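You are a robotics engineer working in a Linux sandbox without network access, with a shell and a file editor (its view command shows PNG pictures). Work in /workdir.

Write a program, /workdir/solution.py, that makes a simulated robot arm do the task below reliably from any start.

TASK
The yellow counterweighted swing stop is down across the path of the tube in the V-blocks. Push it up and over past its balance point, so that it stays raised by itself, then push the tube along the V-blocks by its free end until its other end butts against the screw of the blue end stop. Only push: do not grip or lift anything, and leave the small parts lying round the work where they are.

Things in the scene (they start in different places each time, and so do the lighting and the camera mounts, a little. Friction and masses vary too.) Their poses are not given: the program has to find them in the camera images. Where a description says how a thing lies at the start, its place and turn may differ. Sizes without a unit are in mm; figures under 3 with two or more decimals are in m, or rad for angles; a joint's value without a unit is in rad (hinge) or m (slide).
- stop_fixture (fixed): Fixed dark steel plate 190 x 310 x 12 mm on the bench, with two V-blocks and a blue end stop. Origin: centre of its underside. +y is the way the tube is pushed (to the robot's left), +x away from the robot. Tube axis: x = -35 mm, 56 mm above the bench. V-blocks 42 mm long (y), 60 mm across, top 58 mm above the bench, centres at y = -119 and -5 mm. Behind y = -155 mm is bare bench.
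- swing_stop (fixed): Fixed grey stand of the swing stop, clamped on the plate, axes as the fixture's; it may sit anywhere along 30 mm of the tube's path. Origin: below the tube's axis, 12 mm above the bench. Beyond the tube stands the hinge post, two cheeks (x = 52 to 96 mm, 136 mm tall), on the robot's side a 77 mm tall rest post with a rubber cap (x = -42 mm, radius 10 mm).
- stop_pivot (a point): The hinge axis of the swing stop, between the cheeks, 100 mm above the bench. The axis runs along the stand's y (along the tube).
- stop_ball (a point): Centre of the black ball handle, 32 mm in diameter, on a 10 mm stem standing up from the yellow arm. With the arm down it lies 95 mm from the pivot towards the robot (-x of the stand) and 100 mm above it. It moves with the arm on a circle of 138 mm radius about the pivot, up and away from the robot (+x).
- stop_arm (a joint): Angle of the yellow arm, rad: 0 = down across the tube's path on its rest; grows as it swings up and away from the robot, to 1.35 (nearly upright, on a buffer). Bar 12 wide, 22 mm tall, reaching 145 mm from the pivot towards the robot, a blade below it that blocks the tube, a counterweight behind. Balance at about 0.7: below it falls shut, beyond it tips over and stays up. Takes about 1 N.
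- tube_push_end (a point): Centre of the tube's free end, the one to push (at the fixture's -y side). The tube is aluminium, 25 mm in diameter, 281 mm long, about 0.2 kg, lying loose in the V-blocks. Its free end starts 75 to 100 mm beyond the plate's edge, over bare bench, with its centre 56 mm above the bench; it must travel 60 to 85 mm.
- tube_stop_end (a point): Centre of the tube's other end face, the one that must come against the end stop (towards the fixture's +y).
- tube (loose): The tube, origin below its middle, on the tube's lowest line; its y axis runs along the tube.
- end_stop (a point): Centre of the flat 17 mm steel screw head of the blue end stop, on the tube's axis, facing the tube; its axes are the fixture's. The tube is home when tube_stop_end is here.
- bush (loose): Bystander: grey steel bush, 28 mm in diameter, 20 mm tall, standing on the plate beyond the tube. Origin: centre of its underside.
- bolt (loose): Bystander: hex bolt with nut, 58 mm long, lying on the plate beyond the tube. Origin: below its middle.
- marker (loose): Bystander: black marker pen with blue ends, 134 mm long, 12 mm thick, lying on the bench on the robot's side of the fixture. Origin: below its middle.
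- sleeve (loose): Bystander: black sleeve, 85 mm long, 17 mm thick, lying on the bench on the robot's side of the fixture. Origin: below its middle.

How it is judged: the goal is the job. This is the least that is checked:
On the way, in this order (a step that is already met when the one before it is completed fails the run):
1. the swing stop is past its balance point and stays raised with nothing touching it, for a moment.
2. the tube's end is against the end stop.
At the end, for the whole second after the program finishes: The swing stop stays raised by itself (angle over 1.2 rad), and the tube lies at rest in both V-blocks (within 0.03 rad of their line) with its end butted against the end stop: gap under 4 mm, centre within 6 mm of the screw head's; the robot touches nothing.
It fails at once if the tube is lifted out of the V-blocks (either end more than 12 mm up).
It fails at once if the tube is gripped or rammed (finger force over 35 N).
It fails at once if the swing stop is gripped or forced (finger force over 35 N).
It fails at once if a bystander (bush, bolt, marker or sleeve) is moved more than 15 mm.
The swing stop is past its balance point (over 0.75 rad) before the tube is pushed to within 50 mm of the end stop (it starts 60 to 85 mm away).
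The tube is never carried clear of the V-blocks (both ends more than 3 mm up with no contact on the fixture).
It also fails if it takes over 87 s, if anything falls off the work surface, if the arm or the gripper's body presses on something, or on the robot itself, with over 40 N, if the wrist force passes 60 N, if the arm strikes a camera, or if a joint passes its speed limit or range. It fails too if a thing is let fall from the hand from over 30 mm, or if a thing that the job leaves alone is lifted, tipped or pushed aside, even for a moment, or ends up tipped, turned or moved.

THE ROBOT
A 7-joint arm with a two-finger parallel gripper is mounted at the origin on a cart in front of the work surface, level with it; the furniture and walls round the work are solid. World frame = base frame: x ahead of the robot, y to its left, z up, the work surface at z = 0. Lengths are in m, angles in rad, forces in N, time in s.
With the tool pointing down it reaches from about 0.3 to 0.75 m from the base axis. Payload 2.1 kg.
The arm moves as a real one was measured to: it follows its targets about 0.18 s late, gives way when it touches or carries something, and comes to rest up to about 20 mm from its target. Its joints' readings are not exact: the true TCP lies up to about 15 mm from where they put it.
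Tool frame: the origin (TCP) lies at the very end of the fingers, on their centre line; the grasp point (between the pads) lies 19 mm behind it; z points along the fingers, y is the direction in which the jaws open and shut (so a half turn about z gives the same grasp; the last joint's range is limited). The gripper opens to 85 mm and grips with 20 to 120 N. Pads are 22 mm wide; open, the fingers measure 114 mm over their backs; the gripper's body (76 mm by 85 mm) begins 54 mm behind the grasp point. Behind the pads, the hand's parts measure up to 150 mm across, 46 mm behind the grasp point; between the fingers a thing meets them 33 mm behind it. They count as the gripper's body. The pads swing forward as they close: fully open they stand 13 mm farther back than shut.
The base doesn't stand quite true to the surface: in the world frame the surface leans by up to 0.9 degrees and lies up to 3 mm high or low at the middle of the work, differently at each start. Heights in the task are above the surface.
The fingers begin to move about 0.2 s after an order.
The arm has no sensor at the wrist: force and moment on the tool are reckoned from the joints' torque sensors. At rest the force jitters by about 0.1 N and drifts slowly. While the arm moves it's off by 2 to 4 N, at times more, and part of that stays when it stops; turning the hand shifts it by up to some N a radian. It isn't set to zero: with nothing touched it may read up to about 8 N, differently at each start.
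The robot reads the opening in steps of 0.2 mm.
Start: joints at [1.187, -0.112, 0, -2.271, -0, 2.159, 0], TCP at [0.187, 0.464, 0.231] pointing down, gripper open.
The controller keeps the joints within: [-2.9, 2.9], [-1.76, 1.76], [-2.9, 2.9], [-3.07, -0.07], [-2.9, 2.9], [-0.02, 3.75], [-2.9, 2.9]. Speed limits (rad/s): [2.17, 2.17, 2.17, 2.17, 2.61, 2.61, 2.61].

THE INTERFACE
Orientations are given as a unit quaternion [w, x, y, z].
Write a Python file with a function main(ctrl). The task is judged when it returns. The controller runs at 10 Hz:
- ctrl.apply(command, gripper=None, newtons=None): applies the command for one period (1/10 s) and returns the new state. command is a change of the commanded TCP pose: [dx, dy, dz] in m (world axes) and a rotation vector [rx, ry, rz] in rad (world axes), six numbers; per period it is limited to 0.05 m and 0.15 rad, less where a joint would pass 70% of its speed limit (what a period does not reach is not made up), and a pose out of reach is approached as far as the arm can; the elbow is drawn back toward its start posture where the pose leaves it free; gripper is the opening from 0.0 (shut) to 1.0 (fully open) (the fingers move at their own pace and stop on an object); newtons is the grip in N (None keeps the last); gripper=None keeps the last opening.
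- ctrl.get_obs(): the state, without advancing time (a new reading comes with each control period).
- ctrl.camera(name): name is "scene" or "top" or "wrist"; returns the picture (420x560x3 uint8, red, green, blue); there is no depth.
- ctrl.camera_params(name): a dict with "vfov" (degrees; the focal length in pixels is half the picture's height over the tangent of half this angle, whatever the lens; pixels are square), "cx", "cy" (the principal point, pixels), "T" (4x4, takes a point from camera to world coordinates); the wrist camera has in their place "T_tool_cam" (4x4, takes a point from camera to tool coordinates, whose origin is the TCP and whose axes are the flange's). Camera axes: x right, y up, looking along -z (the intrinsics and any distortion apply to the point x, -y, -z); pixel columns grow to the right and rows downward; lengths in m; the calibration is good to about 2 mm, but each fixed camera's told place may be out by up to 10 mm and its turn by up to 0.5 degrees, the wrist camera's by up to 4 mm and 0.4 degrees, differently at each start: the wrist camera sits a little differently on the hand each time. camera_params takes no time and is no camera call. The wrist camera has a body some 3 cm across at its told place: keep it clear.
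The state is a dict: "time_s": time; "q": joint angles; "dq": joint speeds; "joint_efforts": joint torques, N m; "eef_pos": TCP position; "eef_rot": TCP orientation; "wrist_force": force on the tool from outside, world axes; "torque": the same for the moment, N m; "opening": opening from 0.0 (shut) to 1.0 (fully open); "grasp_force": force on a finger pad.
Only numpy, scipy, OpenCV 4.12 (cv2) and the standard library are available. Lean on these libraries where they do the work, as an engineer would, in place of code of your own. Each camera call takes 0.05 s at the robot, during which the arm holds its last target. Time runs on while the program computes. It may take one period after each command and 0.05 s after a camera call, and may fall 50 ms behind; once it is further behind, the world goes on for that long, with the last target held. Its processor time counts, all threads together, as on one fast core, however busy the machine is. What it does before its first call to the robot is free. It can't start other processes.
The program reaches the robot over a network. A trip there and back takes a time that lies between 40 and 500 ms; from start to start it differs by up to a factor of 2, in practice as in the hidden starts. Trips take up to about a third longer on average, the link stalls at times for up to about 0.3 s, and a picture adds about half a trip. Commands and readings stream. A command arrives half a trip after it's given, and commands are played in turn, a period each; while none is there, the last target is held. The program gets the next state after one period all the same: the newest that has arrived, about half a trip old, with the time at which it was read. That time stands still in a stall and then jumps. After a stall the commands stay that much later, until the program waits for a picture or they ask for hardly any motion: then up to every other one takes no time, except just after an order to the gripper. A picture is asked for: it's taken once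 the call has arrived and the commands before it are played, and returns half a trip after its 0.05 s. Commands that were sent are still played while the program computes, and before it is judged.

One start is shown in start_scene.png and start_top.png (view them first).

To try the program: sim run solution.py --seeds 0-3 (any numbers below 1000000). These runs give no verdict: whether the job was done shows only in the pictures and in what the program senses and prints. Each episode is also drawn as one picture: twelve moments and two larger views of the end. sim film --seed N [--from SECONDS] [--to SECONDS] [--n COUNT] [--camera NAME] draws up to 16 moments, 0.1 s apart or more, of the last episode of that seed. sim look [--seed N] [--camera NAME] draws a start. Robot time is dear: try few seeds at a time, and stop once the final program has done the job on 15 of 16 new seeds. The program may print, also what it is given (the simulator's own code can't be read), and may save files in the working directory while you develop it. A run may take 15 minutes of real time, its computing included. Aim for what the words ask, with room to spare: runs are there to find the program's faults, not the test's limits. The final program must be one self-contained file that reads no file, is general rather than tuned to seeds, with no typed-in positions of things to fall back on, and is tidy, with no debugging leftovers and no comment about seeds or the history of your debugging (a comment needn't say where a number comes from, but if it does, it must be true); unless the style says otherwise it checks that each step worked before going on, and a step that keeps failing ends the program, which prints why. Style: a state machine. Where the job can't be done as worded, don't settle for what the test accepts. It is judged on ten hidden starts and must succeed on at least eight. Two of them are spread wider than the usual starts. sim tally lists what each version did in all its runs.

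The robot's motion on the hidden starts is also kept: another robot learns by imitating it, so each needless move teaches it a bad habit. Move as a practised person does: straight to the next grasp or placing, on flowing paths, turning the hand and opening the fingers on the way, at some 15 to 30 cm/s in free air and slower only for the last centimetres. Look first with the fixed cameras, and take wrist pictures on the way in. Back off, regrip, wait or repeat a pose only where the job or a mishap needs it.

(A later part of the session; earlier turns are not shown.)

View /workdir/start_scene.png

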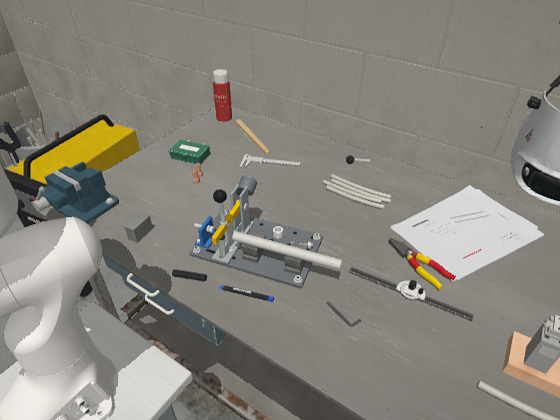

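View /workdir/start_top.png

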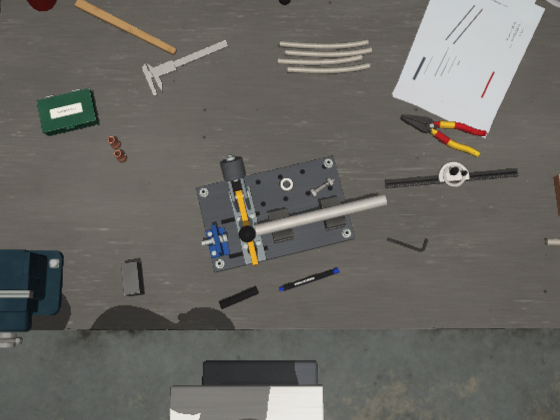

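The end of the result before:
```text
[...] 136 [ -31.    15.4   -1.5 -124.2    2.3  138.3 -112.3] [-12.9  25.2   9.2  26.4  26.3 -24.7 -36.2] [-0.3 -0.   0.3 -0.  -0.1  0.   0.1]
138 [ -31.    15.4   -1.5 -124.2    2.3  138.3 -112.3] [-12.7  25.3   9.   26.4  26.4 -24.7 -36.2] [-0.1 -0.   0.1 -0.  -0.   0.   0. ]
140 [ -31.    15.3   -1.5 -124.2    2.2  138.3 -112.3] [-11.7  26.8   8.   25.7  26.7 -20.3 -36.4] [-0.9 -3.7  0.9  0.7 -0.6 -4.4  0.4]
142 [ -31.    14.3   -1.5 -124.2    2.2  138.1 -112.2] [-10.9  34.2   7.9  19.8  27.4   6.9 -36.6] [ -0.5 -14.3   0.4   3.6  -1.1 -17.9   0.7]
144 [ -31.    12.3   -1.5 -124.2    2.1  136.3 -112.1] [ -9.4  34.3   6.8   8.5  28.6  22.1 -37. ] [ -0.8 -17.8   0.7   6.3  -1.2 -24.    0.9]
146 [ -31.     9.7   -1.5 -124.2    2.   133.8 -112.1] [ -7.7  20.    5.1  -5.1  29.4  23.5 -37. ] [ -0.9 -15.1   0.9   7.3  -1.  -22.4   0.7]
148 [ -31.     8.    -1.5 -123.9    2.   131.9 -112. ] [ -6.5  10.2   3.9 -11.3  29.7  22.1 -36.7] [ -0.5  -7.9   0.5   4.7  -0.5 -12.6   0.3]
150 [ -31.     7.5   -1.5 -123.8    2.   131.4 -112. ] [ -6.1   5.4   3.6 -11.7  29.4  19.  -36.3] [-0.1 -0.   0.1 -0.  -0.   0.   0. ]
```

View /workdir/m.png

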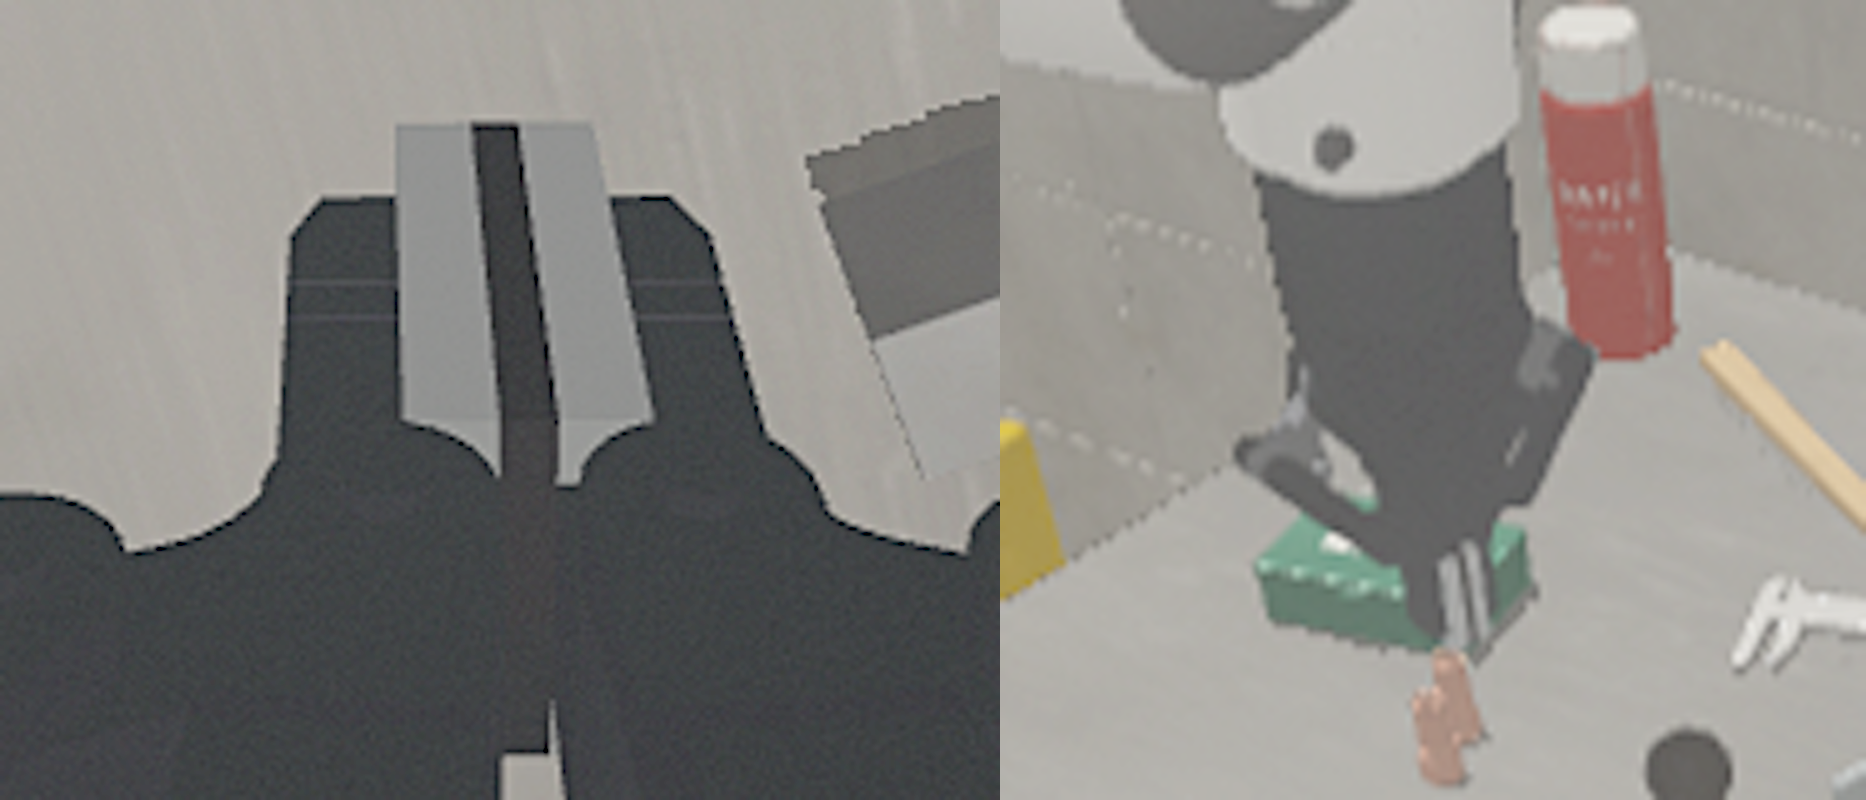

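```bash
cd /workdir; cat > solution.py <<'E'
"""Tip the swing stop over, then slide the tube home, pushing with the edge of the shut fingers.

The top camera finds the fixture; a wrist picture on the way to each push corrects that for the
errors of the camera mount and of the joint readings. Lengths are in m, angles in rad.
"""
from collections import Counter, deque
from enum import Enum, auto

import cv2
import numpy as np
from scipy.ndimage import maximum_filter1d, uniform_filter, uniform_filter1d
from scipy.optimize import least_squares
from scipy.spatial.transform import Rotation

cv2.setNumThreads(1)

# The work, in the fixture's axes.
TUBE_X, TUBE_Z, TUBE_RADIUS, TUBE_LENGTH = -0.035, 0.056, 0.0125, 0.281
TUBE_HOME_Y = -0.170                    # the free end, with the other end on the end stop
SCREWS = [(x, y, 0.016) for x in (-0.08, 0.08) for y in (-0.14, 0.14)]
PIVOT_X, PIVOT_Z = 0.037, 0.100
BAR_LENGTH, BAR_HALF_HEIGHT = 0.145, 0.011
BALL_RADIUS, BALL_ARM = 0.016, (-0.095, 0.100)
RAISED_ANGLE = 1.35

# The hand and its pace.
PERIOD = 0.1
PAD_HALF_WIDTH = 0.011
FAST, NEAR, SWING, SLIDE, CREEP = 0.28, 0.16, 0.12, 0.055, 0.018    # m/s
TURN_RATE = 1.1                         # rad/s
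SEATED_FORCE, BLOCKED_FORCE = 5.0, 14.0  # N
MAX_TRIES = 3


class StepFailed(Exception):
    """A step did not work; `retry` is the state from which it can be tried again."""

    def __init__(self, reason, retry):
        super().__init__(reason)
        self.retry = retry


def unit(v):
    return v / np.linalg.norm(v, axis=-1, keepdims=True)


def span(low, high, step):
    return np.arange(low, high + step / 2, step)


def peak(scores):
    return np.unravel_index(np.argmax(scores), scores.shape)


class Frame:
    """A level frame: an origin and a turn about the vertical."""

    def __init__(self, origin, yaw):
        self.origin, self.yaw = np.asarray(origin, float), yaw
        self.axes = Rotation.from_euler("z", yaw).as_matrix()

    def at(self, x, y, z):
        return self.origin + np.stack(np.broadcast_arrays(x, y, z), axis=-1) @ self.axes.T

    def grid(self, xs, ys, z):
        return self.at(xs[:, None], ys[None, :], z)

    def local(self, point):
        return (point - self.origin) @ self.axes

    def moved(self, shift):
        return Frame(self.origin + shift, self.yaw)


def on_swing_arm(x, z, angle):
    """Fixture x and z of a point of the swing arm, given from the pivot with the arm down."""
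    c, s = np.cos(angle), np.sin(angle)
    return PIVOT_X + c * x + s * z, PIVOT_Z - s * x + c * z


# ---------------------------------------------------------------------------------------- vision

class View:
    """One picture with its camera pose, to be read at points of the world."""

    def __init__(self, rgb, params, pose):
        self.focal = rgb.shape[0] / 2 / np.tan(np.radians(params["vfov"]) / 2)
        self.centre = np.array([params["cx"], params["cy"]])
        self.eye, self.axes = pose[:3, 3], pose[:3, :3]
        self.light = np.log(cv2.cvtColor(rgb, cv2.COLOR_RGB2GRAY).astype(np.float32) + 12)
        hsv = cv2.cvtColor(rgb, cv2.COLOR_RGB2HSV)
        self.yellow = cv2.inRange(hsv, (16, 165, 60), (36, 255, 255)).astype(np.float32) / 255

    def project(self, points):
        p = (points - self.eye) @ self.axes
        return self.centre + self.focal * p[..., :2] * (1, -1) / -p[..., 2:]

    def read(self, channel, points):
        pixels = self.project(points).astype(np.float32)
        return cv2.remap(channel, pixels, None, cv2.INTER_LINEAR, borderMode=cv2.BORDER_REPLICATE)

    def edges(self, points, outward, reach, sign):
        """Where, within `reach` of each point, the light falls (sign 1) or rises most on going
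        outward. Returns the points that show a clear step."""
        steps = np.linspace(-reach, reach, 41)
        profile = self.read(self.light, points[:, None] + steps[:, None] * outward[:, None])
        fall = uniform_filter1d(-sign * np.gradient(profile, axis=1), 3, axis=1)
        best = fall.argmax(axis=1)
        near = np.abs(np.arange(len(steps)) - best[:, None]) <= 3
        weight = np.clip(fall, 1e-9, None) * near
        found = points + outward * (weight @ steps / weight.sum(axis=1))[:, None]
        return found[(weight.sum(axis=1) > 0.06) & (best > 0) & (best < len(steps) - 1)]


def ridge(image, gap, width):
    """How much brighter a band along axis 1 is than the brighter of its two flanks."""
    band = uniform_filter1d(image, width, axis=0)
    return band - np.maximum(np.roll(image, gap, axis=0), np.roll(image, -gap, axis=0))


def search_fixture(view):
    """Search the view for a bright bar of the tube's size with a yellow bar across its line."""
    cell, sight = 0.004, -view.axes[:, 2]
    middle = view.eye - sight * view.eye[2] / sight[2]
    xs, ys = span(-0.36, 0.36, cell), span(-0.5, 0.5, cell)
    best = 0.0, None
    for yaw in np.radians(span(-42, 42, 3)):
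        frame = Frame(middle, yaw)
        light = view.read(view.light, frame.grid(xs, ys, TUBE_Z))
        tube = uniform_filter1d(ridge(light, 5, 3).clip(0, 0.3) / 0.3, round(TUBE_LENGTH / cell), axis=1)
        yellow = view.read(view.yellow, frame.grid(xs, ys + 0.18, PIVOT_Z))
        bar = maximum_filter1d(uniform_filter(yellow, (35, 3)), 19, axis=1)
        score = tube * bar.clip(0, 0.4) / 0.4
        i, j = peak(score)
        if score[i, j] > best[0]:
            best = score[i, j], Frame(frame.at(xs[i], ys[j], 0), yaw)
    return best


def fit_tube_sides(view, frame, ys, reach, height_spread):
    """Fit the tube's outline; `frame` has its origin on the tube's axis and its y along it."""
    for window in (reach, reach / 2):
        axis = frame.at(0, ys, 0)
        side = unit(np.cross(frame.axes[:, 1], view.eye - axis))
        sides = [view.edges(axis + s * TUBE_RADIUS * side, s * side, window, 1) for s in (-1, 1)]
        if min(map(len, sides)) < len(ys) / 4:
            return None
        rays = unit(np.vstack(sides) - view.eye)

        def posed(p, start=frame):
            return Frame(start.at(p[0], 0, p[1]), start.yaw + p[2])

        def misfit(p):
            tube = posed(p)
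            gap = np.abs(unit(np.cross(rays, tube.axes[:, 1])) @ (tube.origin - view.eye))
            return np.r_[(gap - TUBE_RADIUS) / 0.0003, p[1] / height_spread]

        fit = least_squares(misfit, np.zeros(3), loss="cauchy", x_scale=(0.001, 0.003, 0.01))
        frame = posed(fit.x)
    return frame if np.mean(np.abs(fit.fun) < 2.5) > 0.6 else None


def find_tube_end(view, frame, reach):
    """The y of the tube's free end, where the bright band along the frame's y begins."""
    turn = np.radians(span(-50, 50, 10))
    ys = span(-reach, reach, 0.0005)
    rim_x = TUBE_RADIUS * np.sin(turn)[:, None]
    rim_z = TUBE_RADIUS * np.cos(turn)[:, None]
    if frame.local(view.eye)[1] < 0:
        rim_z = -rim_z
    light = view.read(view.light, frame.at(rim_x, ys[None, :], rim_z))
    rise = np.gradient(uniform_filter1d(light, 3, axis=1), axis=1)
    return ys[np.argmax(uniform_filter1d(rise.mean(axis=0), 3))]


def find_screws(view, frame, screws, reach):
    """The level shift that lays the plate's bright corner screws on the picture, and their contrast."""
    cell = 0.001
    offsets = span(-reach - 0.014, reach + 0.014, cell)
    radius = np.hypot(*np.meshgrid(span(-0.014, 0.014, cell), span(-0.014, 0.014, cell)))
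    head, plate = (radius > 0.004) & (radius < 0.009), (radius > 0.011) & (radius < 0.014)
    kernel = (head / head.sum() - plate / plate.sum()).astype(np.float32)
    light = sum(view.read(view.light, frame.grid(x + offsets, y + offsets, z)) for x, y, z in screws)
    score = cv2.matchTemplate(light, kernel, cv2.TM_CCORR) / len(screws)
    index = peak(score)
    return np.array(index) * cell - reach, score[index]


def survey(view):
    """The fixture's frame, the y of the swing stop and the y of the tube's free end, or None."""
    score, middle = search_fixture(view)
    if score < 0.35:
        return None
    tube = fit_tube_sides(view, middle.moved((0, 0, TUBE_Z)), span(-0.12, 0.12, 0.005), 0.008, 1e-5)
    if tube is None:
        return None
    end = Frame(tube.at(0, -TUBE_LENGTH / 2, 0), tube.yaw)
    end = end.at(0, find_tube_end(view, end, 0.02), 0)
    fixture = Frame(end, tube.yaw)
    fixture = Frame(fixture.at(-TUBE_X, 0.2425, -TUBE_Z), tube.yaw)
    shift, contrast = find_screws(view, fixture, SCREWS, 0.025)
    if contrast < 0.2 or abs(shift[0]) > 0.006:
        return None
    fixture = Frame(fixture.at(0, shift[1], 0), tube.yaw)
    ys = span(0.03, 0.13, 0.001)
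    bar = view.read(view.yellow, fixture.grid(span(-0.10, 0.01, 0.002), ys, PIVOT_Z)).mean(axis=0)
    return fixture, np.average(ys, weights=bar ** 2 + 1e-12), fixture.local(end)[1]


def locate_ball(view, guess, reach=0.04):
    """The centre of the black ball, its distance taken from its size, or None."""
    cell, size = 0.001, BALL_RADIUS + 0.005
    sight = unit(guess - view.eye)
    across = unit(np.cross(view.axes[:, 1], sight))
    plane = np.array([across, np.cross(sight, across)])
    offsets = span(-reach - size, reach + size, cell)
    light = view.read(view.light, guess + np.stack(np.meshgrid(offsets, offsets, indexing="ij"), -1) @ plane)
    radius = np.hypot(*np.meshgrid(span(-size, size, cell), span(-size, size, cell)))
    disc, ring = radius < BALL_RADIUS - 0.001, (radius > BALL_RADIUS + 0.001) & (radius < size)
    kernel = (ring / ring.sum() - 1.3 * disc / disc.sum()).astype(np.float32)
    centre = guess + (np.array(peak(cv2.matchTemplate(light, kernel, cv2.TM_CCORR))) * cell - reach) @ plane

    turn = np.linspace(0, 2 * np.pi, 72, endpoint=False)
    outward = np.column_stack([np.cos(turn), np.sin(turn)]) @ plane
    for window in (0.005, 0.0025):
        rays = unit(view.edges(centre + BALL_RADIUS * outward, outward, window, -1) - view.eye)
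        if len(rays) < len(turn) / 2:
            return None
        fit = least_squares(lambda c: np.linalg.norm(np.cross(rays, c - view.eye), axis=1) - BALL_RADIUS,
                            centre, loss="cauchy", f_scale=0.0003, x_scale=0.001, gtol=1e-12)
        centre = fit.x
    round_enough = np.sum(np.abs(fit.fun) < 0.0005) > len(turn) / 2
    return centre if round_enough and np.linalg.norm(centre - guess) < 1.3 * reach else None


def locate_tube_end(view, guess, reach=0.022):
    """The frame of the tube's free end from close by, its distance taken from its width, or None."""
    cell = 0.001
    xs, ys = span(-reach - 0.02, reach + 0.02, cell), span(0.010, 0.050, 0.001)
    light = uniform_filter1d(view.read(view.light, guess.grid(xs, ys, 0)), 2, axis=0)
    rise = np.roll(light, -1, axis=0) - np.roll(light, 1, axis=0)
    left = maximum_filter1d(rise.clip(-0.05, 0.2).mean(axis=1), 3)
    right = maximum_filter1d((-rise).clip(-0.05, 0.2).mean(axis=1), 3)
    score = (np.roll(left, 12) + np.roll(right, -12)) * (np.abs(xs) <= reach)
    tube = fit_tube_sides(view, Frame(guess.at(xs[score.argmax()], 0, 0), guess.yaw), ys, 0.004, 0.008)
    if tube is None:
        return None
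    return Frame(tube.at(0, find_tube_end(view, tube, reach), 0), guess.yaw)


def bar_evidence(view, fixture, stop_y, angle, reach=0.028):
    """The share of the swing arm's outer length that shows yellow at this angle, near its expected place."""
    x, z = on_swing_arm(-span(0.05, BAR_LENGTH - 0.005, 0.003), 0.0, angle)
    shifts = span(-reach, reach, 0.002)
    shifts = np.stack(np.meshgrid(shifts, shifts), -1).reshape(-1, 2) @ view.axes[:, :2].T
    return view.read(view.yellow, shifts[:, None] + fixture.at(x, stop_y, z)).mean(axis=1).max()


# ---------------------------------------------------------------------------------------- motion

class Arm:
    """Streams smooth paths of the downward-pointing hand; a pose is (x, y, z, yaw of the tool's x)."""

    DELAY = 5       # periods from a command to the reading that shows it

    def __init__(self, ctrl):
        self.ctrl = ctrl
        self.obs = ctrl.get_obs()
        heading = self.tool_pose()[:3, 0]
        self.pose = np.r_[self.obs["eef_pos"], np.arctan2(heading[1], heading[0])]
        self.sent = deque([self.pose] * (self.DELAY + 2), maxlen=self.DELAY + 2)
        self.offset = np.zeros(3)       # how far joint friction keeps the hand from its commands

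    def tool_pose(self):
        pose = np.eye(4)
        pose[:3, :3] = Rotation.from_quat(self.obs["eef_rot"], scalar_first=True).as_matrix()
        pose[:3, 3] = self.obs["eef_pos"]
        return pose

    def look(self, name):
        rgb, params = self.ctrl.camera(name), self.ctrl.camera_params(name)
        self.obs = self.ctrl.get_obs()
        self.sent.extend([self.sent[-1]] * self.DELAY)
        pose = self.tool_pose() @ params["T_tool_cam"] if name == "wrist" else params["T"]
        return View(rgb, params, np.asarray(pose))

    def step(self, pose, pressing=None):
        """Command one pose, then learn the offset across the path (and never along `pressing`)."""
        command = pose - np.r_[self.offset, 0]
        change = command - self.sent[-1]
        self.obs = self.ctrl.apply(np.r_[change[:3], 0, 0, change[3]], gripper=0.0, newtons=20)
        self.pose = pose
        self.sent.append(command)
        velocity = (self.sent[2] - self.sent[0])[:3] / (2 * PERIOD)
        error = self.obs["eef_pos"] - self.sent[1][:3] - self.offset
        if pressing is None:
            error -= velocity * (error @ velocity) / (velocity @ velocity + 0.01 ** 2)
        else:
            error -= pressing * (error @ pressing)
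        gain = 0.35 / (1 + velocity @ velocity / 0.1 ** 2)
        self.offset = np.clip(self.offset + gain * error, -0.02, 0.02)

    def path(self, legs):
        """One pose a period along legs of (point, yaw, speed), with corners and ends rounded."""
        poses = np.array([self.pose] + [np.r_[point, yaw] for point, yaw, _ in legs])
        moves = np.diff(poses, axis=0)
        durations = np.maximum(np.linalg.norm(moves[:, :3], axis=1) / [leg[2] for leg in legs],
                               np.abs(moves[:, 3]) / TURN_RATE)
        times = np.r_[0, np.cumsum(durations)]
        fine = np.arange(-0.25, times[-1] + 0.35, PERIOD / 10)
        track = np.column_stack([np.interp(fine, times, column) for column in poses.T])
        for window in (35, 15):
            track = uniform_filter1d(track, window, axis=0, mode="nearest")
        return track[10::10]

    def follow(self, legs):
        for pose in self.path(legs):
            self.step(pose)

    def settle(self):
        """Let the hand, which runs behind its commands, arrive."""
        for _ in range(2):
            self.step(self.pose)


# ------------------------------------------------------------------------------------------ task

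class State(Enum):
    SURVEY = auto()
    GO_TO_BALL = auto()
    SIGHT_BALL = auto()
    RAISE_STOP = auto()
    CHECK_STOP = auto()
    SIGHT_TUBE = auto()
    PUSH_TUBE = auto()
    CHECK_TUBE = auto()
    DONE = auto()


class Job:
    """Each method does the work of one state and returns the next."""

    def __init__(self, ctrl):
        self.arm = Arm(ctrl)
        self.seen_fixture = None        # as the top camera puts it
        self.fixture = None             # as the hand has to find it
        self.stop_y = self.end_y = None
        self.seated = False

    def ball(self, angle=0.0):
        x, z = on_swing_arm(*BALL_ARM, angle)
        return np.array([x, self.stop_y, z])

    def leg(self, point, speed, turn=0.0):
        return self.fixture.at(*point), self.fixture.yaw + turn, speed

    def tube_leg(self, y, z, speed):
        return self.leg((TUBE_X, y, z), speed, -np.pi / 2)

    def survey(self):
        found = survey(self.arm.look("top"))
        if found is None:
            raise StepFailed("the top camera does not show the fixture", State.SURVEY)
        self.seen_fixture, self.stop_y, self.end_y = found
        self.fixture = self.seen_fixture
        return State.GO_TO_BALL

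    def go_to_ball(self):
        lookout = self.ball() + (-0.03, 0.07, 0.09)
        legs = [self.leg(lookout, FAST)]
        if self.fixture.local(self.arm.pose[:3])[1] < self.stop_y - 0.05:
            legs.insert(0, self.leg((lookout[0], self.stop_y - 0.12, lookout[2]), FAST))
        self.arm.follow(legs)
        self.arm.settle()
        return State.SIGHT_BALL

    def sight_ball(self):
        guess = self.fixture.at(*self.ball())
        centre = locate_ball(self.arm.look("wrist"), guess)
        if centre is None:
            raise StepFailed("the wrist camera does not show the ball", State.SIGHT_BALL)
        self.fixture = self.fixture.moved(centre - guess)
        return State.RAISE_STOP

    def raise_stop(self):
        """Come up behind the ball, take it over the top of its arc, and go on to the tube's free end."""
        def behind(angle):
            return self.ball(angle) - (BALL_RADIUS + PAD_HALF_WIDTH, 0, 0.021 - 0.008 * angle)

        legs = [self.leg(behind(0) + (-0.028, 0.008, 0.03), FAST),
                self.leg(behind(0) + (-0.024, 0, -0.016), NEAR)]
        legs += [self.leg(behind(angle), SWING) for angle in span(0, 1.0, 0.1)]
        legs += [self.leg(behind(1.0) + (0.012, -0.010, 0.04), NEAR),
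                 self.leg(behind(1.0) + (0.0, -0.06, 0.045), FAST),
                 self.tube_leg(self.end_y - 0.04, 0.135, FAST)]
        self.arm.follow(legs)
        return State.CHECK_STOP

    def check_stop(self):
        view = self.arm.look("scene")
        down, up = (bar_evidence(view, self.seen_fixture, self.stop_y, a) for a in (0.0, RAISED_ANGLE))
        print("bar", down, up)
        if up < 0.5 or down > up:
            raise StepFailed("the swing stop did not stay raised", State.GO_TO_BALL)
        return State.SIGHT_TUBE

    def sight_tube(self):
        guess = Frame(self.fixture.at(TUBE_X, self.end_y, TUBE_Z), self.fixture.yaw)
        end = locate_tube_end(self.arm.look("wrist"), guess)
        if end is None:
            raise StepFailed("the wrist camera does not show the tube's end", State.SIGHT_TUBE)
        print("tube", guess.local(end.origin))
        self.fixture = self.fixture.moved(end.origin - guess.origin)
        return State.PUSH_TUBE

    def push_tube(self):
        """Slide the tube level along its axis until the end stop pushes back, then draw clear."""
        arm, axis, height = self.arm, self.fixture.axes[:, 1], TUBE_Z - 0.012
        touch, home = self.end_y - PAD_HALF_WIDTH, TUBE_HOME_Y - PAD_HALF_WIDTH
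        legs = [self.tube_leg(touch - 0.035, height, NEAR),
                self.tube_leg(home - 0.006, height, SLIDE),
                self.tube_leg(home + 0.025, height, CREEP)]
        forces, self.seated = [], False
        for pose in arm.path(legs):
            _, y, z = self.fixture.local(arm.obs["eef_pos"])
            level = z < height + 0.012
            arm.step(pose, axis if level else None)
            if level:
                forces.append(-arm.obs["wrist_force"] @ axis)
                resistance = np.mean(forces[-2:]) - np.median(forces)
                self.seated = y > home - 0.010 and resistance > SEATED_FORCE
                if self.seated or resistance > BLOCKED_FORCE:
                    break
        y = self.fixture.local(arm.obs["eef_pos"])[1]
        print("stopped", y - home, self.seated)
        arm.follow([self.tube_leg(y - 0.022, height, NEAR), self.tube_leg(y - 0.035, 0.135, NEAR)])
        arm.settle()
        return State.CHECK_TUBE

    def check_tube(self):
        guess = Frame(self.fixture.at(TUBE_X, TUBE_HOME_Y, TUBE_Z), self.fixture.yaw)
        view = self.arm.look("wrist")
        end = locate_tube_end(view, guess)
        print("final", end and guess.local(end.origin), find_screws(view, self.fixture, SCREWS[::2], 0.012))
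        return State.DONE


def main(ctrl):
    job, state, failures = Job(ctrl), State.SURVEY, Counter()
    while state is not State.DONE:
        try:
            state = getattr(job, state.name.lower())()
        except StepFailed as failure:
            failures[state] += 1
            if failures[state] >= MAX_TRIES:
                print(f"Giving up in {state.name}: {failure}.")
                return
            print(f"{state.name}: {failure}; trying again.")
            state = failure.retry
    print("Done: the swing stop is raised and the tube is against the end stop.")
E
cat > t_top.py <<'E'
import pickle,glob,time,numpy as np,cv2,sys
from solution import *
D=pickle.load(open(sorted(glob.glob('d/p0*'))[0],'rb'));p=D['top_p'];out=[]
np.set_printoptions(precision=3,suppress=True)
for s in range(len(glob.glob('looks/top_*'))):
    im=cv2.imread(f'looks/top_{s}.png');t=time.process_time();v=View(im[:,:,::-1].copy(),p,p['T']);r=survey(v);t=time.process_time()-t
    sc=search_fixture(v)[0]
    if r is None: print(s,'FAIL',sc);continue
    f,sy,ey=r;print(s,'%.2f'%sc,f.origin,'yaw %.1f stop %.1f end %.1f'%(np.degrees(f.yaw),sy*1e3,ey*1e3),find_screws(v,f,SCREWS,.01),'t %.3f'%t)
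    im=cv2.resize(im,None,fx=2,fy=2)
    bx,bz=on_swing_arm(*BALL_ARM,0)
    for q in SCREWS+[(TUBE_X,ey,TUBE_Z),(TUBE_X,ey+.281,TUBE_Z),(TUBE_X,.111,TUBE_Z),(bx,sy,bz)]:
        cv2.circle(im,tuple(np.round(v.project(f.at(*q))*2+.5).astype(int)),2,(0,0,255),-1)
    c=(v.project(f.at(0,-.04,.05))*2).astype(int);out.append(im[c[1]-140:c[1]+140,c[0]-240:c[0]+240])
cv2.imwrite('m.png',np.vstack([np.hstack(out[i*4:i*4+4]) for i in range(6)]))
E
python3 t_top.py
```

View /workdir/m.png

```text
0 1.00 [ 0.551 -0.098 -0.   ] yaw -12.6 stop 86.6 end -234.5 (array([-0.001,  0.   ]), np.float32(0.5426888)) t 0.203
1 1.00 [ 0.6    0.081 -0.   ] yaw 14.0 stop 73.7 end -257.5 (array([0.001, 0.   ]), np.float32(0.39754122)) t 0.152
2 FAIL 1.0
3 1.00 [ 0.606  0.046 -0.   ] yaw 3.9 stop 72.1 end -251.5 (array([0., 0.]), np.float32(0.5390618)) t 0.149
4 FAIL 1.0
5 FAIL 0.99918765
6 FAIL 1.0
7 1.00 [ 0.517  0.091 -0.   ] yaw 6.9 stop 69.6 end -254.5 (array([0.001, 0.   ]), np.float32(0.39447674)) t 0.187
8 FAIL 1.0
9 FAIL 1.0
10 FAIL 0.9906959
11 1.00 [ 0.472 -0.075 -0.   ] yaw -12.7 stop 87.6 end -242.5 (array([-0.001,  0.   ]), np.float32(0.6815258)) t 0.191
12 FAIL 0.99206024
13 1.00 [ 0.635 -0.048 -0.   ] yaw -4.7 stop 90.5 end -232.5 (array([0., 0.]), np.float32(0.51236266)) t 0.189
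14 1.00 [ 0.511 -0.064 -0.   ] yaw 10.5 stop 76.8 end -243.5 (array([-0.002,  0.   ]), np.float32(0.6123883)) t 0.199
15 FAIL 0.99981135
16 FAIL 0.9999552
17 FAIL 1.0
18 1.00 [ 0.663  0.008 -0.   ] yaw -14.0 stop 75.7 end -248.5 (array([-0.002,  0.   ]), np.float32(0.34973517)) t 0.172
19 FAIL 1.0
20 FAIL 1.0
21 FAIL 1.0
22 FAIL 1.0
23 FAIL 1.0
24 FAIL 1.0
25 1.00 [ 0.611  0.028 -0.   ] yaw -4.0 stop 62.7 end -249.5 (array([-0.001,  0.   ]), np.float32(0.4982127)) t 0.147
26 FAIL 1.0
27 FAIL 1.0
28 1.00 [ 0.609  0.022 -0.   ] yaw -7.2 stop 70.0 end -237.5 (array([-0.001,  0.   ]), np.float32(0.6327092)) t 0.149
29 FAIL 1.0
30 FAIL 1.0
31 FAIL 1.0
32 FAIL 1.0
33 FAIL 1.0
34 FAIL 1.0
35 FAIL 0.999586
36 FAIL 1.0
37 FAIL 1.0
38 FAIL 1.0
39 FAIL 1.0
Traceback (most recent call last):
  File "/workdir/t_top.py", line 15, in <module>
    cv2.imwrite('m.png',np.vstack([np.hstack(out[i*4:i*4+4]) for i in range(6)]))
                                   ~~~~~~~~~^^^^^^^^^^^^^^^^
ValueError: need at least one array to concatenate
```

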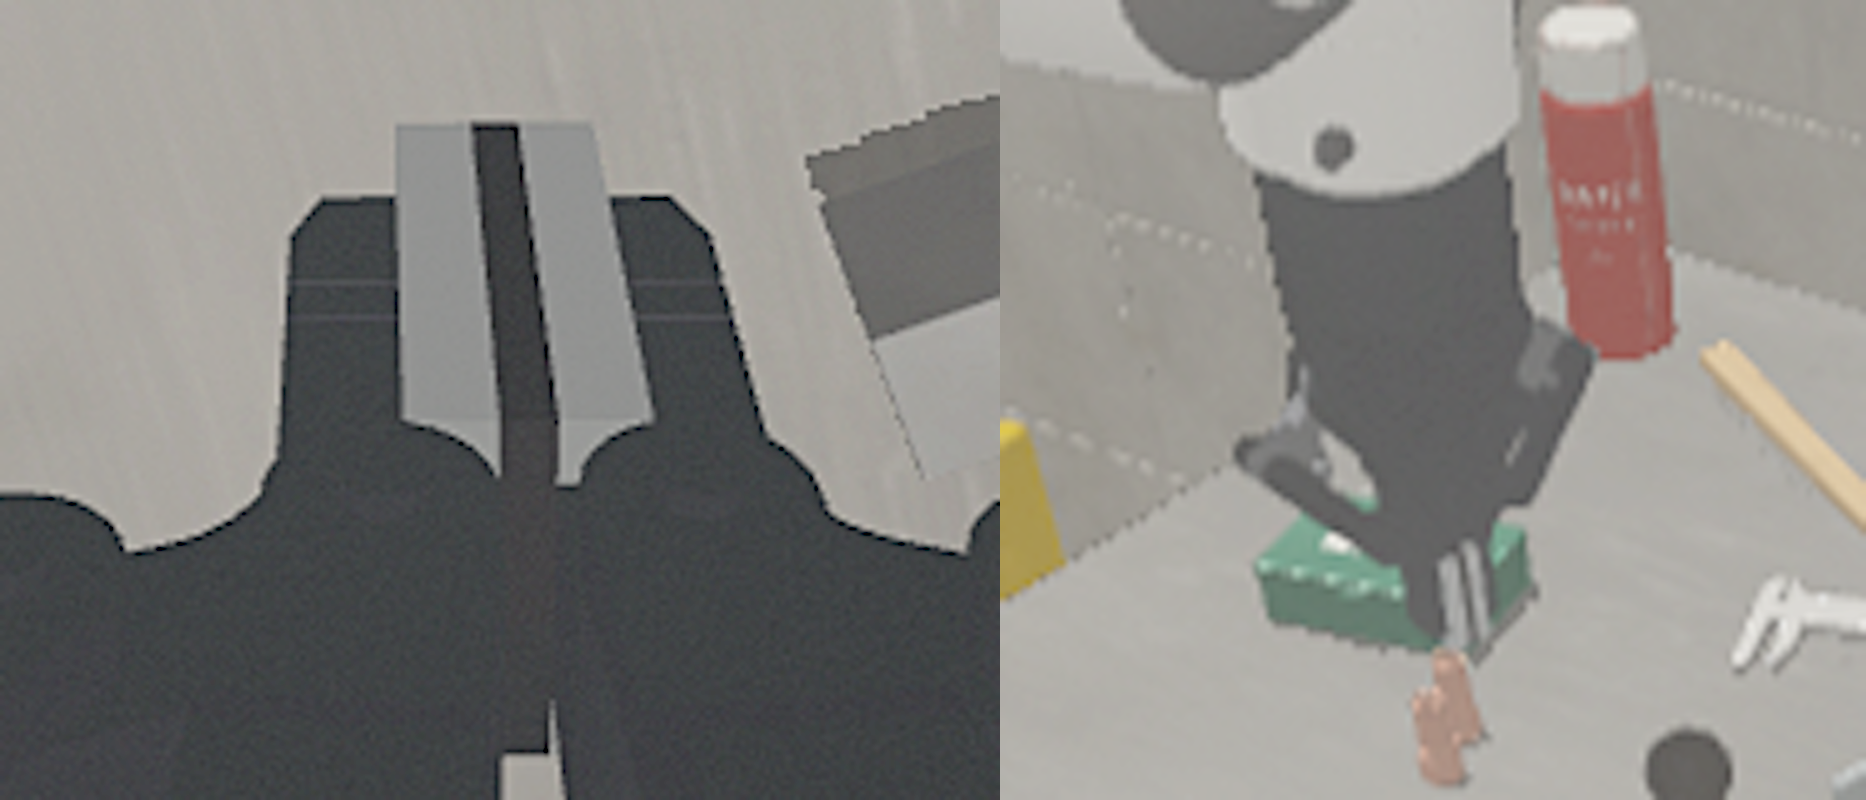

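```bash
cd /workdir; python3 - <<'E'
s=open('solution.py').read()
s=s.replace("""        self.light = np.log(cv2.cvtColor(rgb, cv2.COLOR_RGB2GRAY).astype(np.float32) + 12)
""","""        self.grey = cv2.cvtColor(rgb, cv2.COLOR_RGB2GRAY).astype(np.float32) + 12
        self.light = np.log(self.grey)
""")
s=s.replace("""        profile = self.read(self.light, points[:, None] + steps[:, None] * outward[:, None])
""","""        profile = self.read(self.grey, points[:, None] + steps[:, None] * outward[:, None])
        profile /= profile.mean(axis=1, keepdims=True)
""")
s=s.replace("""    for window in (reach, reach / 2):
        axis""","""    half_pixel = np.linalg.norm(frame.origin - view.eye) / view.focal / 2
    for window in (reach, reach / 2):
        axis""")
s=s.replace("(gap - TUBE_RADIUS) / 0.0003","(gap - TUBE_RADIUS) / half_pixel")
s=s.replace("""    light = view.read(view.light, frame.at(rim_x, ys[None, :], rim_z))
    rise = np.gradient(uniform_filter1d(light, 3, axis=1), axis=1)""","""    grey = view.read(view.grey, frame.at(rim_x, ys[None, :], rim_z))
    rise = np.gradient(uniform_filter1d(grey, 3, axis=1), axis=1)""")
open('solution.py','w').write(s)
E
python3 t_top.py
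```

View /workdir/m.png

```text
0 1.00 [ 0.551 -0.098 -0.   ] yaw -12.7 stop 86.6 end -234.5 (array([-0.001,  0.   ]), np.float32(0.545447)) t 0.200
1 1.00 [ 0.6    0.081 -0.   ] yaw 13.9 stop 73.7 end -257.5 (array([0.001, 0.   ]), np.float32(0.3969049)) t 0.157
2 1.00 [ 0.653  0.051 -0.   ] yaw -8.3 stop 80.3 end -238.5 (array([-0.001,  0.   ]), np.float32(0.39922205)) t 0.154
3 1.00 [ 0.606  0.046 -0.   ] yaw 3.8 stop 72.1 end -251.5 (array([-0.001,  0.   ]), np.float32(0.53587687)) t 0.150
4 1.00 [ 0.623  0.038 -0.   ] yaw -6.5 stop 72.7 end -242.5 (array([-0.001,  0.   ]), np.float32(0.5089339)) t 0.164
5 1.00 [ 0.521  0.018 -0.   ] yaw -2.6 stop 70.8 end -226.5 (array([-0.001,  0.   ]), np.float32(0.42760372)) t 0.152
6 1.00 [ 0.55  -0.004 -0.   ] yaw -3.8 stop 78.3 end -250.5 (array([-0.001,  0.   ]), np.float32(0.54800904)) t 0.158
7 1.00 [ 0.517  0.091 -0.   ] yaw 6.8 stop 69.6 end -254.5 (array([0.001, 0.   ]), np.float32(0.3941409)) t 0.155
8 1.00 [ 0.601  0.048 -0.   ] yaw 14.4 stop 71.4 end -241.5 (array([-0.002,  0.   ]), np.float32(0.5734214)) t 0.155
9 1.00 [ 0.637 -0.024 -0.   ] yaw 3.2 stop 85.2 end -242.5 (array([-0.002,  0.   ]), np.float32(0.47245562)) t 0.182
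10 0.99 [ 0.558 -0.065 -0.   ] yaw -7.2 stop 61.4 end -229.5 (array([-0.001,  0.   ]), np.float32(0.34233797)) t 0.150
11 1.00 [ 0.472 -0.075 -0.   ] yaw -12.9 stop 87.6 end -242.5 (array([-0.002,  0.   ]), np.float32(0.68334997)) t 0.149
12 0.99 [ 0.581  0.108 -0.   ] yaw -10.6 stop 59.4 end -242.5 (array([-0.002,  0.   ]), np.float32(0.53600883)) t 0.160
13 1.00 [ 0.635 -0.048 -0.   ] yaw -4.5 stop 90.5 end -232.5 (array([0., 0.]), np.float32(0.5162308)) t 0.154
14 1.00 [ 0.511 -0.063 -0.   ] yaw 10.6 stop 76.8 end -243.5 (array([-0.002,  0.   ]), np.float32(0.6082893)) t 0.147
15 1.00 [ 0.635 -0.05  -0.   ] yaw -14.6 stop 64.9 end -233.5 (array([-0.002,  0.   ]), np.float32(0.52524704)) t 0.145
16 1.00 [ 0.643  0.053 -0.   ] yaw -3.2 stop 59.5 end -233.5 (array([-0.002,  0.   ]), np.float32(0.4848307)) t 0.148
17 1.00 [ 0.654  0.029 -0.   ] yaw -1.7 stop 72.4 end -259.5 (array([0., 0.]), np.float32(0.47047898)) t 0.148
18 1.00 [ 0.663  0.008 -0.   ] yaw -13.7 stop 75.7 end -248.5 (array([-0.002,  0.   ]), np.float32(0.34944955)) t 0.148
19 1.00 [ 0.646  0.006 -0.   ] yaw 0.9 stop 71.4 end -249.5 (array([-0.002,  0.   ]), np.float32(0.32451907)) t 0.153
20 1.00 [ 0.53  -0.018 -0.   ] yaw 2.6 stop 59.4 end -244.5 (array([0., 0.]), np.float32(0.6209776)) t 0.156
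21 1.00 [ 0.596  0.024 -0.   ] yaw -11.3 stop 87.1 end -237.5 (array([-0.002,  0.   ]), np.float32(0.27287638)) t 0.151
22 1.00 [ 0.527 -0.102 -0.   ] yaw 4.2 stop 88.3 end -238.5 (array([-0.001,  0.   ]), np.float32(0.4789452)) t 0.162
23 1.00 [ 0.601 -0.    -0.   ] yaw -11.3 stop 80.8 end -244.5 (array([-0.001,  0.   ]), np.float32(0.5324814)) t 0.150
24 1.00 [ 0.598 -0.04  -0.   ] yaw 0.6 stop 77.1 end -237.5 (array([0., 0.]), np.float32(0.56529933)) t 0.147
25 1.00 [ 0.611  0.029 -0.   ] yaw -4.0 stop 62.2 end -249.5 (array([-0.001,  0.   ]), np.float32(0.49926573)) t 0.149
26 1.00 [ 0.621  0.092 -0.   ] yaw 3.9 stop 75.0 end -249.5 (array([-0.002,  0.   ]), np.float32(0.4478778)) t 0.147
27 1.00 [ 0.689 -0.045 -0.   ] yaw -5.4 stop 80.5 end -229.5 (array([-0.001,  0.   ]), np.float32(0.40876347)) t 0.149
28 1.00 [ 0.609  0.022 -0.   ] yaw -7.1 stop 70.5 end -236.5 (array([-0.002,  0.   ]), np.float32(0.6434805)) t 0.144
29 1.00 [ 0.501 -0.083 -0.   ] yaw -6.6 stop 59.7 end -248.5 (array([-0.001,  0.   ]), np.float32(0.5950804)) t 0.154
30 1.00 [ 0.541  0.008 -0.   ] yaw 2.1 stop 84.0 end -238.5 (array([-0.002,  0.   ]), np.float32(0.55489445)) t 0.156
31 1.00 [ 0.652 -0.045 -0.   ] yaw 4.3 stop 60.6 end -245.5 (array([-0.002,  0.   ]), np.float32(0.426177)) t 0.156
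32 1.00 [ 0.567 -0.06  -0.   ] yaw -4.2 stop 86.8 end -244.5 (array([-0.001,  0.   ]), np.float32(0.4967617)) t 0.150
33 1.00 [ 0.624 -0.042 -0.   ] yaw -12.2 stop 68.8 end -241.5 (array([-0.001,  0.   ]), np.float32(0.4123004)) t 0.146
34 1.00 [ 0.523  0.029 -0.   ] yaw 6.4 stop 84.0 end -232.5 (array([0., 0.]), np.float32(0.5594225)) t 0.144
35 1.00 [ 0.553 -0.064 -0.   ] yaw 12.8 stop 58.8 end -233.5 (array([0., 0.]), np.float32(0.45935604)) t 0.152
36 1.00 [ 0.608 -0.052 -0.   ] yaw -4.5 stop 74.9 end -250.5 (array([-0.002,  0.   ]), np.float32(0.44872573)) t 0.150
37 1.00 [ 0.654  0.012 -0.   ] yaw 4.6 stop 70.3 end -253.5 (array([-0.002,  0.   ]), np.float32(0.44042033)) t 0.149
38 1.00 [ 0.504 -0.092 -0.   ] yaw -1.6 stop 60.9 end -245.5 (array([-0.002,  0.   ]), np.float32(0.547211)) t 0.150
39 1.00 [ 0.555 -0.044 -0.   ] yaw -3.5 stop 84.2 end -237.5 (array([-0.001,  0.   ]), np.float32(0.6102241)) t 0.151
```

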